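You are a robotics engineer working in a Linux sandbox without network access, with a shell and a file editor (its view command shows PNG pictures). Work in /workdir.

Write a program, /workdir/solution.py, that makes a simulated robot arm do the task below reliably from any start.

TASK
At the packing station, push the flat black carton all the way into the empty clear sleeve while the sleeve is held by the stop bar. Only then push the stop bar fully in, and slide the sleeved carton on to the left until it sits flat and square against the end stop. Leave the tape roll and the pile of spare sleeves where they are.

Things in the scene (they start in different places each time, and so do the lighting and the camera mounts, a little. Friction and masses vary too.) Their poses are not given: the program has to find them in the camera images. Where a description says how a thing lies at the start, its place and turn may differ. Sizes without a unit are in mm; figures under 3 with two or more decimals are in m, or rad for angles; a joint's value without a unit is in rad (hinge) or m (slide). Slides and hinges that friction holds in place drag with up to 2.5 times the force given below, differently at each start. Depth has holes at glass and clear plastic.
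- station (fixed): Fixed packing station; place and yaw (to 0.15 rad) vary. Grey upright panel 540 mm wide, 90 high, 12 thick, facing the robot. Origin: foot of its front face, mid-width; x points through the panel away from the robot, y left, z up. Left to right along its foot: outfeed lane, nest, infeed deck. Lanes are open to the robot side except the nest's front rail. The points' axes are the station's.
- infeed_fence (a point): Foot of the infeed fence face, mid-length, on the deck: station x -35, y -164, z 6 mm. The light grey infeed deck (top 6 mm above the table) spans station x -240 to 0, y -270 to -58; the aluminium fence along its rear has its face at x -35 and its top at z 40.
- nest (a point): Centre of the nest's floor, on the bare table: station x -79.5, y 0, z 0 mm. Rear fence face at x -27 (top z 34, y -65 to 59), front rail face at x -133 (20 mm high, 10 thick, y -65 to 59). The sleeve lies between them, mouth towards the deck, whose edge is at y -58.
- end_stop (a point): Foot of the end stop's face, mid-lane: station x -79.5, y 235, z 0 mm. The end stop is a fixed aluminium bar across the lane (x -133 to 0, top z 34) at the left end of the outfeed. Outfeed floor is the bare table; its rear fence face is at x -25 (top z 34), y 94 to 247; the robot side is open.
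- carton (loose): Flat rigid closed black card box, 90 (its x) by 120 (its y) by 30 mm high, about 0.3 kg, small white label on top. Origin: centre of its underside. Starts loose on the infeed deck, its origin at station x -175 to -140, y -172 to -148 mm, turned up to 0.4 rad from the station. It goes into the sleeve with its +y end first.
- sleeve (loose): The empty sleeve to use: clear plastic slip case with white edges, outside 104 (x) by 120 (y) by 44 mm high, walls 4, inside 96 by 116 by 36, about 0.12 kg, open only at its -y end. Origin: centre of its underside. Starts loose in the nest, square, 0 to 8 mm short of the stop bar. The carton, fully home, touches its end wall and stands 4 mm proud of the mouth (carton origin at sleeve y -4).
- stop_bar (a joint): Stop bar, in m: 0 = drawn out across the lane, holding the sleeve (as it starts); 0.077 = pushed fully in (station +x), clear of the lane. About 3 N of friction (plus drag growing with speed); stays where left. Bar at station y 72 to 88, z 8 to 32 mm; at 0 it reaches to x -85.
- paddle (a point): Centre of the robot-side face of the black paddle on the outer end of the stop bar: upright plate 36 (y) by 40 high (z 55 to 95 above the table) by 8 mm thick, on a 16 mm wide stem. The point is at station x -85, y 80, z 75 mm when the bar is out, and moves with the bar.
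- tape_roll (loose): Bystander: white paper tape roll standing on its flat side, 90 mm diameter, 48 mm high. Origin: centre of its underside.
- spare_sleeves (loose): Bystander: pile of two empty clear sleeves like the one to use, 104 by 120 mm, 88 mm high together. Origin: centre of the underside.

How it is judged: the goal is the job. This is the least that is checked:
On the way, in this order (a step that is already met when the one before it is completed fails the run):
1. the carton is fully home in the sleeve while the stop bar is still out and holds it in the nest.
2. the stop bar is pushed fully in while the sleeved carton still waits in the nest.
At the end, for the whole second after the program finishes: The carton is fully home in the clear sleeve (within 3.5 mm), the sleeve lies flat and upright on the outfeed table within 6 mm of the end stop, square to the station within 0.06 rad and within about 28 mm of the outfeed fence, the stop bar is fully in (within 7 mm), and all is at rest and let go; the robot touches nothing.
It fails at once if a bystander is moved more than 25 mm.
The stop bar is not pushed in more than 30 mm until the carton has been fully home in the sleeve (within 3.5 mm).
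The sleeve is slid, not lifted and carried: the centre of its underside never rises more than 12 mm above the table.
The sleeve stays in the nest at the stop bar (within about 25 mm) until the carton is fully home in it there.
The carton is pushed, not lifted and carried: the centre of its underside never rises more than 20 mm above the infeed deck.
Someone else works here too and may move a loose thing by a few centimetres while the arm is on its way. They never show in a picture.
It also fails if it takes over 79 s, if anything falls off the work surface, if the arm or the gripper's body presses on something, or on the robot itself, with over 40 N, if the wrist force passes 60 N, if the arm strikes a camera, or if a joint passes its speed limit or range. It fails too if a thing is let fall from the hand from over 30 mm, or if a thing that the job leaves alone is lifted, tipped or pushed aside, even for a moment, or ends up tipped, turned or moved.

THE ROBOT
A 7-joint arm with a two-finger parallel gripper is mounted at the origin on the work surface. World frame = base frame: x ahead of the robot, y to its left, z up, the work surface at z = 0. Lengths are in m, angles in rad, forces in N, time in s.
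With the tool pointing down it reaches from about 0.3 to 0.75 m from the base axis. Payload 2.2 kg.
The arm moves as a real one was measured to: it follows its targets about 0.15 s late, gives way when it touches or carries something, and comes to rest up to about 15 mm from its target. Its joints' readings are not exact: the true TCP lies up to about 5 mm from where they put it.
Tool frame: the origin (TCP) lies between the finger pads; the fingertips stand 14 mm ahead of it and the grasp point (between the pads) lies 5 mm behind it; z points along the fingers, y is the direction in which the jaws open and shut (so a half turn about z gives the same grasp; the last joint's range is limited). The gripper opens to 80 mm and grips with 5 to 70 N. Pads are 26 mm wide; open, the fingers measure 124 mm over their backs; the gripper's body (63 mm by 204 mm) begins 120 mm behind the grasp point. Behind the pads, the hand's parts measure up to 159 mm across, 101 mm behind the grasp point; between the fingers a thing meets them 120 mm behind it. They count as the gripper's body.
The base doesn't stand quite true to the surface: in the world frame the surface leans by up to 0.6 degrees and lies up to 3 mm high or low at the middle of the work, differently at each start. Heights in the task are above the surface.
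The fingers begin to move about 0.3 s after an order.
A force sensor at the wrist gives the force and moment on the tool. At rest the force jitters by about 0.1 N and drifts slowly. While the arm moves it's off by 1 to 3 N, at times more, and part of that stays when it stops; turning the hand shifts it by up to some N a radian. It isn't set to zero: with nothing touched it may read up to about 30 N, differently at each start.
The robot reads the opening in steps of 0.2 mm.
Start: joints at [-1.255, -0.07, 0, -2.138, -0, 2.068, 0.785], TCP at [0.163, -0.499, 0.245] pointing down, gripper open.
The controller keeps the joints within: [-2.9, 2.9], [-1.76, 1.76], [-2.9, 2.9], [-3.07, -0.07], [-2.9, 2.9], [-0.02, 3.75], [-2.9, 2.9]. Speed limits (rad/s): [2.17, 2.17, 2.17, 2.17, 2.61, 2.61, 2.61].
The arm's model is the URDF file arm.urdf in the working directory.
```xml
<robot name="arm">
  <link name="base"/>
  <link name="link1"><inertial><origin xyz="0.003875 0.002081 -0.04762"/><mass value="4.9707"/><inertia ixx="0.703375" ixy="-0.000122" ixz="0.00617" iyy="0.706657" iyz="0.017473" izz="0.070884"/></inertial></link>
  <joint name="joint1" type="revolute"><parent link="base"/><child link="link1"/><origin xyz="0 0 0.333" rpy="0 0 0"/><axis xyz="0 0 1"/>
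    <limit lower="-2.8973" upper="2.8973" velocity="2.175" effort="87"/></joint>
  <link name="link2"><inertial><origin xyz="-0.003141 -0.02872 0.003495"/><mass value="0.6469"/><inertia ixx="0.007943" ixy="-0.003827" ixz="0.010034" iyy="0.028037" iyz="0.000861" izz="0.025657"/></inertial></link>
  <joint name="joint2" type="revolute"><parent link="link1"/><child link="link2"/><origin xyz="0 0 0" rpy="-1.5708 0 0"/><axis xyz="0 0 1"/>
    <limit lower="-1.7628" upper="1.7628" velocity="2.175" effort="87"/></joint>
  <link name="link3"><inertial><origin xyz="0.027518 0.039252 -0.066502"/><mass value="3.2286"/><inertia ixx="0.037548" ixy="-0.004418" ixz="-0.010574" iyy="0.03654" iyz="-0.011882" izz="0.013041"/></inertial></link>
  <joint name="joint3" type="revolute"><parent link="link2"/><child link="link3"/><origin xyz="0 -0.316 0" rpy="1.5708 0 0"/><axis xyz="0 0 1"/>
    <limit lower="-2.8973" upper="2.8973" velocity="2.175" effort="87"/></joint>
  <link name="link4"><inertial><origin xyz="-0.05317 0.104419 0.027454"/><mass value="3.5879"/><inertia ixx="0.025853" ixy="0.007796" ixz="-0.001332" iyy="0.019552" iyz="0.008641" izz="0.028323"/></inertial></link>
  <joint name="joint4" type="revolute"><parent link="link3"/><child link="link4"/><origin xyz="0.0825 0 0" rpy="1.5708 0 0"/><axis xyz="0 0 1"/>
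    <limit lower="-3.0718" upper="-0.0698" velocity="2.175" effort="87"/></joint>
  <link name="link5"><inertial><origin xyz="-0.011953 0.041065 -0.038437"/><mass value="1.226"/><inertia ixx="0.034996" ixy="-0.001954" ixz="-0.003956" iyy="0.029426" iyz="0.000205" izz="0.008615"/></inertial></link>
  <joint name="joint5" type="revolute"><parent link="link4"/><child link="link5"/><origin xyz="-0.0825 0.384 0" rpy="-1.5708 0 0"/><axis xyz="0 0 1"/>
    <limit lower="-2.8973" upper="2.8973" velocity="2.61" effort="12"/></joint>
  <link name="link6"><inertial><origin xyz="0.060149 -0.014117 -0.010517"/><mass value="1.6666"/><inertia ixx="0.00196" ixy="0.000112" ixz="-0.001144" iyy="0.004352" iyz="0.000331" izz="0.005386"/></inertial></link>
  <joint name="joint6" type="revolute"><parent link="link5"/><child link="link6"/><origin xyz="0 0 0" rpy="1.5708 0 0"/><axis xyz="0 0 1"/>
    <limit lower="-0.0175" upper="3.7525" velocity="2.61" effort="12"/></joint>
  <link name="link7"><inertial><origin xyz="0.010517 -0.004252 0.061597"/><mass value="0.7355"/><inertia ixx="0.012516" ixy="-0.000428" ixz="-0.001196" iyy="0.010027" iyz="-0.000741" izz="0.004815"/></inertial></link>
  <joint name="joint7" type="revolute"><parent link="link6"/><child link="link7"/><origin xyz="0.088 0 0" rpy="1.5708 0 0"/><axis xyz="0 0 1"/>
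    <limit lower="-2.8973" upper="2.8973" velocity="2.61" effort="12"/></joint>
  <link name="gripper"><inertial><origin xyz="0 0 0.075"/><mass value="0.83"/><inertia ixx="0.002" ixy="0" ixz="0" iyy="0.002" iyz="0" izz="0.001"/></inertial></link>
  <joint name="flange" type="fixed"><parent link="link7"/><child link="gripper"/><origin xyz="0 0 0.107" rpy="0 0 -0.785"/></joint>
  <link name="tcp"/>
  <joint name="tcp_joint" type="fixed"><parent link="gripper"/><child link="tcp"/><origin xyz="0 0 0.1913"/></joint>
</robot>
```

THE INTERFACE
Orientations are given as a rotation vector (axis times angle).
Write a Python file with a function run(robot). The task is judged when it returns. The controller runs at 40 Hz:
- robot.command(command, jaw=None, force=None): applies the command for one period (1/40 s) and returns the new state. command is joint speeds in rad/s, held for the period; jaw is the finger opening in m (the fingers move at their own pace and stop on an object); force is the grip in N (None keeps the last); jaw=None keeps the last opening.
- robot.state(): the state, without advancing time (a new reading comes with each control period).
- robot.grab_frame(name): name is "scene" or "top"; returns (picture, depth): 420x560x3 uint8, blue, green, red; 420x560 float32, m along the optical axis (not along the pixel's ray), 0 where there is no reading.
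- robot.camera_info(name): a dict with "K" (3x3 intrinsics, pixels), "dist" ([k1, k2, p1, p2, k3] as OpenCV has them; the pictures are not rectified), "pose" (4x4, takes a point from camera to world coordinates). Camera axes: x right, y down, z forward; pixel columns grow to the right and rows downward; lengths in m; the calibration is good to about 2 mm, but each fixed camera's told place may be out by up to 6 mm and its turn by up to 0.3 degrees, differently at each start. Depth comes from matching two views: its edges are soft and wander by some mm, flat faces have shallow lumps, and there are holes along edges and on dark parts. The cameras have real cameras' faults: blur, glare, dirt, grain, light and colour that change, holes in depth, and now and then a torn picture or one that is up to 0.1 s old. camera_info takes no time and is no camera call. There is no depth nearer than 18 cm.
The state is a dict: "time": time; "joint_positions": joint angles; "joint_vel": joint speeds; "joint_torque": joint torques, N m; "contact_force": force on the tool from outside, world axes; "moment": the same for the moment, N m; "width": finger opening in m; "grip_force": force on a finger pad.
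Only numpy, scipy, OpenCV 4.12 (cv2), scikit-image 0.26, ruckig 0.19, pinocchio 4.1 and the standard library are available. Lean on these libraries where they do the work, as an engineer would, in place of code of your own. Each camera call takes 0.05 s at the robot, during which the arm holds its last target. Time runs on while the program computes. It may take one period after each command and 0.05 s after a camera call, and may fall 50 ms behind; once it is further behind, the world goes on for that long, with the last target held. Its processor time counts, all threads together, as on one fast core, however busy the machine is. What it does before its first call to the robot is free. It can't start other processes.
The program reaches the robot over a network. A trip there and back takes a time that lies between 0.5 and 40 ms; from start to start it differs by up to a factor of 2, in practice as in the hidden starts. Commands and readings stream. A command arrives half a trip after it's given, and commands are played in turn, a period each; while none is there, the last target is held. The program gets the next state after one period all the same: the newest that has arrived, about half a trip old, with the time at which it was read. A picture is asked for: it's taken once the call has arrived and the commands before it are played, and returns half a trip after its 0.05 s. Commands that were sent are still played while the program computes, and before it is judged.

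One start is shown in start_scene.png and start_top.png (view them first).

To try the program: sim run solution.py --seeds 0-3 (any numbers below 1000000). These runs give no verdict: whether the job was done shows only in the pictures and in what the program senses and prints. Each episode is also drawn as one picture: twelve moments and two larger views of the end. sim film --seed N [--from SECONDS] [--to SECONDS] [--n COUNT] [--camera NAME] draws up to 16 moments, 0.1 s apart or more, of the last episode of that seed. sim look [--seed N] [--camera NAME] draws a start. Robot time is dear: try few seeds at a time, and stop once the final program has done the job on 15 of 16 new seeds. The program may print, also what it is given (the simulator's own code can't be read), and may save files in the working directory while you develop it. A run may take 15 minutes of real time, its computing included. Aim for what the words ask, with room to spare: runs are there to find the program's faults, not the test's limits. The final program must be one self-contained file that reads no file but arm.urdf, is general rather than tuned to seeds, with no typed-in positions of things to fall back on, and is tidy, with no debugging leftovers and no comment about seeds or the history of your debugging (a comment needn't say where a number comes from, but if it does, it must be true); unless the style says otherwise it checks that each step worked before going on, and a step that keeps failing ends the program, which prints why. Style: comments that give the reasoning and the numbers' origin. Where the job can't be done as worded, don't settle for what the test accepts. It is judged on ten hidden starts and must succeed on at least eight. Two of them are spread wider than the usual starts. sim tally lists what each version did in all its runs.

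View /workdir/start_scene.png

View /workdir/start_top.png

```bash
cd /workdir; ls -la; sim --help; sim run --help; sim look --help; sim film --help; nproc; python3 -V
```

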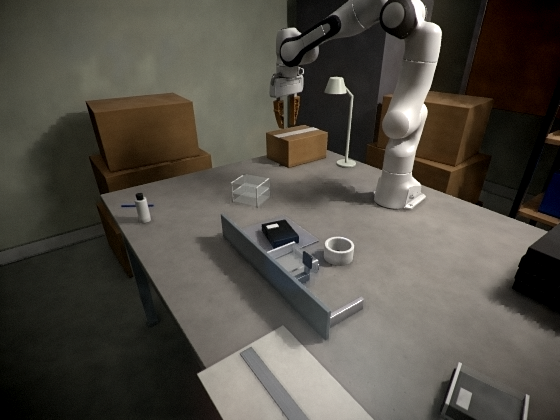

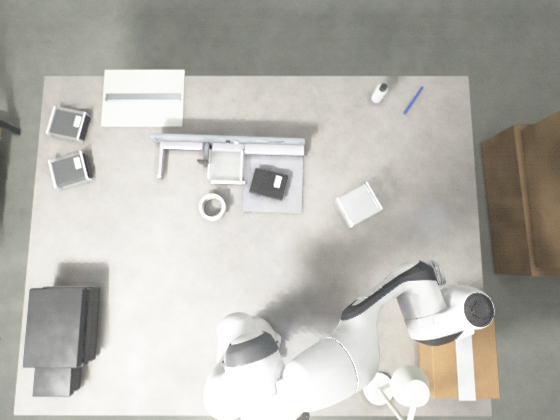

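```text
total 648
drwxr-xr-x  3 agent agent   4096 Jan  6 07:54 .
drwxr-xr-x 23 root  root    4096 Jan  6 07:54 ..
-rw-r--r--  1 agent agent   3568 Jan  1  1970 arm.urdf
drwxr-xr-x  2 agent agent   4096 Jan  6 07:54 pics
-rw-r--r--  1 agent agent 318964 Jan  1  1970 start_scene.png
-rw-r--r--  1 agent agent 324709 Jan  1  1970 start_top.png
usage: sim [-h] {run,look,film,tally} ...

positional arguments:
  {run,look,film,tally}

options:
  -h, --help            show this help message and exit
usage: sim run [-h] [--seeds SEEDS] [--film] program

positional arguments:
  program

options:
  -h, --help     show this help message and exit
  --seeds SEEDS
  --film
usage: sim look [-h] [--seed SEED] [--camera CAMERA]

options:
  -h, --help       show this help message and exit
  --seed SEED
  --camera CAMERA
usage: sim film [-h] [--seed SEED] [--from START] [--to STOP] [--n N]
                [--camera CAMERA]

options:
  -h, --help       show this help message and exit
  --seed SEED
  --from START
  --to STOP
  --n N
  --camera CAMERA
4
Python 3.13.15
```

```bash
cd /workdir; mkdir -p data; cat > cap.py <<'E'
import numpy as np, pickle, os, time
def run(robot):
    d={'state':robot.state()}
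    for c in ('top','scene'):
        d[c+'_info']=robot.camera_info(c)
        d[c]=[robot.grab_frame(c) for _ in range(5)]
    n=len(os.listdir('data'))
    pickle.dump(d,open('data/cap_%d.pkl'%time.time_ns(),'wb'))
    print(d['state'],d['top_info'],d['scene_info'], robot.state()['time'])
E
sim run cap.py --seeds 0-5; ls -la data pics
```

```text
seed 0: ran (1.84 s)
  peaks (forces smoothed over 0.04 s; joint_speed as a share of its limit): {'wrist_N': 0.07, 'joint_speed': 0.0}
  printed:
    {'time': 0.0, 'joint_positions': array([-1.25500106e+00, -7.07276333e-02,  4.34032570e-06, -2.14016152e+00,
           -5.84023538e-08,  2.06790013e+00,  7.85002294e-01]), 'joint_vel': array([-0.00086344, -0.00031063, -0.00087698, -0.00077355,  0.00085076,
            0.00080185, -0.00035946]), 'joint_torque': array([ -0.04828808, -27.77102235,  -0.11772762,  23.10039382,
             0.5553166 ,   2.5329064 ,   0.07153647]), 'contact_force': array([ 2.63476013,  4.88800467, -8.1761801 ]), 'moment': array([ 0.16207964, -0.0127319 ,  0.0420419 ]), 'grip_force': 0.0, 'width': 0.080445} {'K': array([[428.39125,   0.     , 276.79625],
           [  0.     , 428.39125, 189.97875],
           [  0.     ,   0.     ,   1.     ]]), 'dist': array([0., 0., 0., 0., 0.]), 'pose': array([[-0.00731876, -0.9885824 ,  0.1505034 ,  0.28138788],
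           [-0.99996303,  0.0079148 ,  0.00336167, -0.09090722],
           [-0.00451449, -0.15047324, -0.98860378,  1.50635922],
           [ 0.        ,  0.        ,  0.        ,  1.        ]])} {'K': array([[338.05625,   0.     , 285.2575 ],
           [  0.     , 337.58375, 217.64625],
           [  0.     ,   0.     ,   1.     ]]), 'dist': array([0., 0., 0., 0., 0.]), 'pose': array([[-0.81180727,  0.28642807, -0.5088496 ,  1.06067957],
           [ 0.58379935,  0.41623355, -0.69708532,  0.7193476 ],
           [ 0.01213547, -0.862965  , -0.50511795,  0.63870895],
           [ 0.        ,  0.        ,  0.        ,  1.        ]])} 0.5417
seed 1: ran (1.82 s)
  peaks (forces smoothed over 0.04 s; joint_speed as a share of its limit): {'wrist_N': 0.06, 'joint_speed': 0.0}
  printed:
    {'time': 0.0, 'joint_positions': array([-1.25499977e+00, -7.07272210e-02,  2.28019187e-07, -2.14016429e+00,
            2.50944159e-07,  2.06790344e+00,  7.84999400e-01]), 'joint_vel': array([-6.98690192e-04, -8.63248513e-05,  9.38446244e-04,  6.00649355e-04,
            5.16137186e-04, -1.36697136e-04,  2.32404878e-04]), 'joint_torque': array([  0.22446276, -27.85430063,   0.17167698,  23.082206  ,
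             0.56386495,   2.5271389 ,   0.07083771]), 'contact_force': array([ 0.67927925, -4.78536615, -2.11172442]), 'moment': array([ 0.01547227, -0.01430798,  0.01417489]), 'grip_force': 0.0, 'width': 0.080445} {'K': array([[428.39125,   0.     , 276.79625],
           [  0.     , 428.39125, 189.97875],
           [  0.     ,   0.     ,   1.     ]]), 'dist': array([0., 0., 0., 0., 0.]), 'pose': array([[-1.99856178e-02, -9.88608938e-01,  1.49174202e-01,
             2.76258892e-01],
           [-9.99791781e-01,  2.03765115e-02,  1.09231324e-03,
            -7.11139043e-02],
           [-4.11952046e-03, -1.49121310e-01, -9.88810328e-01,
             1.52648337e+00],
           [ 0.00000000e+00,  0.00000000e+00,  0.00000000e+00,
             1.00000000e+00]])} {'K': array([[338.05625,   0.     , 285.2575 ],
           [  0.     , 337.58375, 217.64625],
           [  0.     ,   0.     ,   1.     ]]), 'dist': array([0., 0., 0., 0., 0.]), 'pose': array([[-0.79995593,  0.28135699, -0.53000825,  1.06824503],
           [ 0.59991798,  0.39412855, -0.69624788,  0.70179943],
           [ 0.01299717, -0.8749291 , -0.48407659,  0.58801991],
           [ 0.        ,  0.        ,  0.        ,  1.        ]])} 0.525
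seed 2: ran (1.84 s)
  peaks (forces smoothed over 0.04 s; joint_speed as a share of its limit): {'wrist_N': 0.07, 'joint_speed': 0.0}
  printed:
    {'time': 0.0, 'joint_positions': array([-1.25499812e+00, -7.07258174e-02,  1.25579683e-05, -2.14016123e+00,
           -1.20650659e-06,  2.06790453e+00,  7.85000362e-01]), 'joint_vel': array([3.43146699e-04, 7.28962481e-04, 3.49071649e-04, 1.27620098e-04,
           4.38393405e-04, 1.38290806e-05, 2.51520884e-05]), 'joint_torque': array([ -0.11446463, -27.75172874,  -0.19180071,  23.10489418,
             0.55500955,   2.53469512,   0.06770913]), 'contact_force': array([-0.19856775, -1.72034835, -7.04997267]), 'moment': array([ 0.03616151, -0.10128747,  0.02183248]), 'grip_force': 0.0, 'width': 0.080445} {'K': array([[428.39125,   0.     , 276.79625],
           [  0.     , 428.39125, 189.97875],
           [  0.     ,   0.     ,   1.     ]]), 'dist': array([0., 0., 0., 0., 0.]), 'pose': array([[ 0.01444065, -0.98757977,  0.15645341,  0.27235901],
           [-0.9997833 , -0.01660756, -0.01255173, -0.0656081 ],
           [ 0.01499414, -0.15623825, -0.98760558,  1.52920079],
           [ 0.        ,  0.        ,  0.        ,  1.        ]])} {'K': array([[338.05625,   0.     , 285.2575 ],
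           [  0.     , 337.58375, 217.64625],
           [  0.     ,   0.     ,   1.     ]]), 'dist': array([0., 0., 0., 0., 0.]), 'pose': array([[-0.80660297,  0.30693604, -0.50515534,  1.0787808 ],
           [ 0.59075084,  0.38950025, -0.70661376,  0.7247428 ],
           [-0.0201271 , -0.86837769, -0.49549478,  0.62346854],
           [ 0.        ,  0.        ,  0.        ,  1.        ]])} 0.5417
seed 3: ran (1.83 s)
  peaks (forces smoothed over 0.04 s; joint_speed as a share of its limit): {'wrist_N': 0.05, 'joint_speed': 0.0}
  printed:
    {'time': 0.0, 'joint_positions': array([-1.25499914e+00, -7.07290381e-02,  3.96866651e-05, -2.14016424e+00,
            2.16708689e-06,  2.06790036e+00,  7.85000748e-01]), 'joint_vel': array([-1.12995712e-05,  8.40762770e-04, -4.23428066e-04, -7.28642471e-04,
           -2.86421048e-04, -1.06606755e-03,  3.44263048e-05]), 'joint_torque': array([ -0.29107516, -27.91920604,  -0.38321756,  23.0566166 ,
             0.54845056,   2.52284268,   0.07368131]), 'contact_force': array([2.34531757, 0.07816525, 0.39011653]), 'moment': array([-0.00540934, -0.03471189,  0.01253775]), 'grip_force': 0.0, 'width': 0.080445} {'K': array([[428.39125,   0.     , 276.79625],
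           [  0.     , 428.39125, 189.97875],
           [  0.     ,   0.     ,   1.     ]]), 'dist': array([0., 0., 0., 0., 0.]), 'pose': array([[ 0.02329413, -0.98987622,  0.14000874,  0.27290414],
           [-0.99970435, -0.02208749,  0.0101662 , -0.07619466],
           [-0.00697084, -0.14020416, -0.99009808,  1.52654038],
           [ 0.        ,  0.        ,  0.        ,  1.        ]])} {'K': array([[338.05625,   0.     , 285.2575 ],
           [  0.     , 337.58375, 217.64625],
           [  0.     ,   0.     ,   1.     ]]), 'dist': array([0., 0., 0., 0., 0.]), 'pose': array([[-0.80650082,  0.30561354, -0.50611935,  1.07293187],
           [ 0.59107922,  0.397257  , -0.70200587,  0.71181856],
           [-0.01348305, -0.86532493, -0.50102991,  0.62446455],
           [ 0.        ,  0.        ,  0.        ,  1.        ]])} 0.5333
seed 4: ran (1.82 s)
  peaks (forces smoothed over 0.04 s; joint_speed as a share of its limit): {'wrist_N': 0.08, 'joint_speed': 0.0}
  printed:
    {'time': 0.0, 'joint_positions': array([-1.25499925e+00, -7.07280403e-02,  7.71738268e-07, -2.14016311e+00,
            4.70218614e-07,  2.06790169e+00,  7.84997823e-01]), 'joint_vel': array([-0.00029077, -0.00064122, -0.00063441, -0.0003115 ,  0.00047403,
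           -0.00041078, -0.00024625]), 'joint_torque': array([  0.17388719, -27.91178783,   0.11187097,  23.06549669,
             0.55788877,   2.52681056,   0.06607293]), 'contact_force': array([-5.93630719, -0.57618496, -1.74984076]), 'moment': array([-0.01718822,  0.15559273,  0.06053416]), 'grip_force': 0.0, 'width': 0.080445} {'K': array([[428.39125,   0.     , 276.79625],
           [  0.     , 428.39125, 189.97875],
           [  0.     ,   0.     ,   1.     ]]), 'dist': array([0., 0., 0., 0., 0.]), 'pose': array([[ 0.01183691, -0.98815019,  0.15303294,  0.27367003],
           [-0.999892  , -0.01036374,  0.01042069, -0.08235323],
           [-0.00871121, -0.15313976, -0.98816614,  1.5324779 ],
           [ 0.        ,  0.        ,  0.        ,  1.        ]])} {'K': array([[338.05625,   0.     , 285.2575 ],
           [  0.     , 337.58375, 217.64625],
           [  0.     ,   0.     ,   1.     ]]), 'dist': array([0., 0., 0., 0., 0.]), 'pose': array([[-0.79579843,  0.29046905, -0.53134977,  1.08030116],
           [ 0.60555332,  0.37712522, -0.70077225,  0.73978028],
           [-0.00316725, -0.87943408, -0.47601015,  0.61649645],
           [ 0.        ,  0.        ,  0.        ,  1.        ]])} 0.525
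seed 5: ran (1.83 s)
  peaks (forces smoothed over 0.04 s; joint_speed as a share of its limit): {'wrist_N': 0.07, 'joint_speed': 0.0}
  printed:
    {'time': 0.0, 'joint_positions': array([-1.25499900e+00, -7.07262124e-02,  6.54299771e-06, -2.14016196e+00,
            7.99245402e-07,  2.06790074e+00,  7.84997357e-01]), 'joint_vel': array([-4.79227488e-04, -3.75498677e-04, -4.00212990e-05,  5.63763490e-05,
            1.57610864e-04, -1.07635704e-03, -3.61539969e-04]), 'joint_torque': array([ -0.07558599, -27.69763839,  -0.14904974,  23.11448134,
             0.55405872,   2.53854729,   0.07312316]), 'contact_force': array([ 1.04531885, -5.72263107, -1.14542316]), 'moment': array([-0.38893486, -0.03249423, -0.17275955]), 'grip_force': 0.0, 'width': 0.080445} {'K': array([[428.39125,   0.     , 276.79625],
           [  0.     , 428.39125, 189.97875],
           [  0.     ,   0.     ,   1.     ]]), 'dist': array([0., 0., 0., 0., 0.]), 'pose': array([[-0.01609774, -0.98898562,  0.14713362,  0.27385481],
           [-0.9998617 ,  0.01530769, -0.00650038, -0.07312983],
           [ 0.0041765 , -0.14721791, -0.98909527,  1.51507294],
           [ 0.        ,  0.        ,  0.        ,  1.        ]])} {'K': array([[338.05625,   0.     , 285.2575 ],
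           [  0.     , 337.58375, 217.64625],
           [  0.     ,   0.     ,   1.     ]]), 'dist': array([0., 0., 0., 0., 0.]), 'pose': array([[-0.82402368,  0.25918859, -0.50379187,  1.06701165],
           [ 0.56592498,  0.41849166, -0.71034756,  0.7053554 ],
           [ 0.02671872, -0.87045161, -0.49152833,  0.62332484],
           [ 0.        ,  0.        ,  0.        ,  1.        ]])} 0.5333
6 run
data:
total 96512
drwxr-xr-x 2 agent agent     4096 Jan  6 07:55 .
drwxr-xr-x 4 agent agent     4096 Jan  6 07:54 ..
-rw-r--r-- 1 agent agent 16466401 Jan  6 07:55 cap_1799222101693243899.pkl
-rw-r--r-- 1 agent agent 16466401 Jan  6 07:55 cap_1799222101771231815.pkl
-rw-r--r-- 1 agent agent 16466401 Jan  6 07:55 cap_1799222102034524174.pkl
-rw-r--r-- 1 agent agent 16466401 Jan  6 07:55 cap_1799222102060639062.pkl
-rw-r--r-- 1 agent agent 16466401 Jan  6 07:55 cap_1799222106009947587.pkl
-rw-r--r-- 1 agent agent 16466401 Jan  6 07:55 cap_1799222106156954712.pkl

pics:
total 8
drwxr-xr-x 2 agent agent 4096 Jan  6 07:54 .
drwxr-xr-x 4 agent agent 4096 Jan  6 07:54 ..
```

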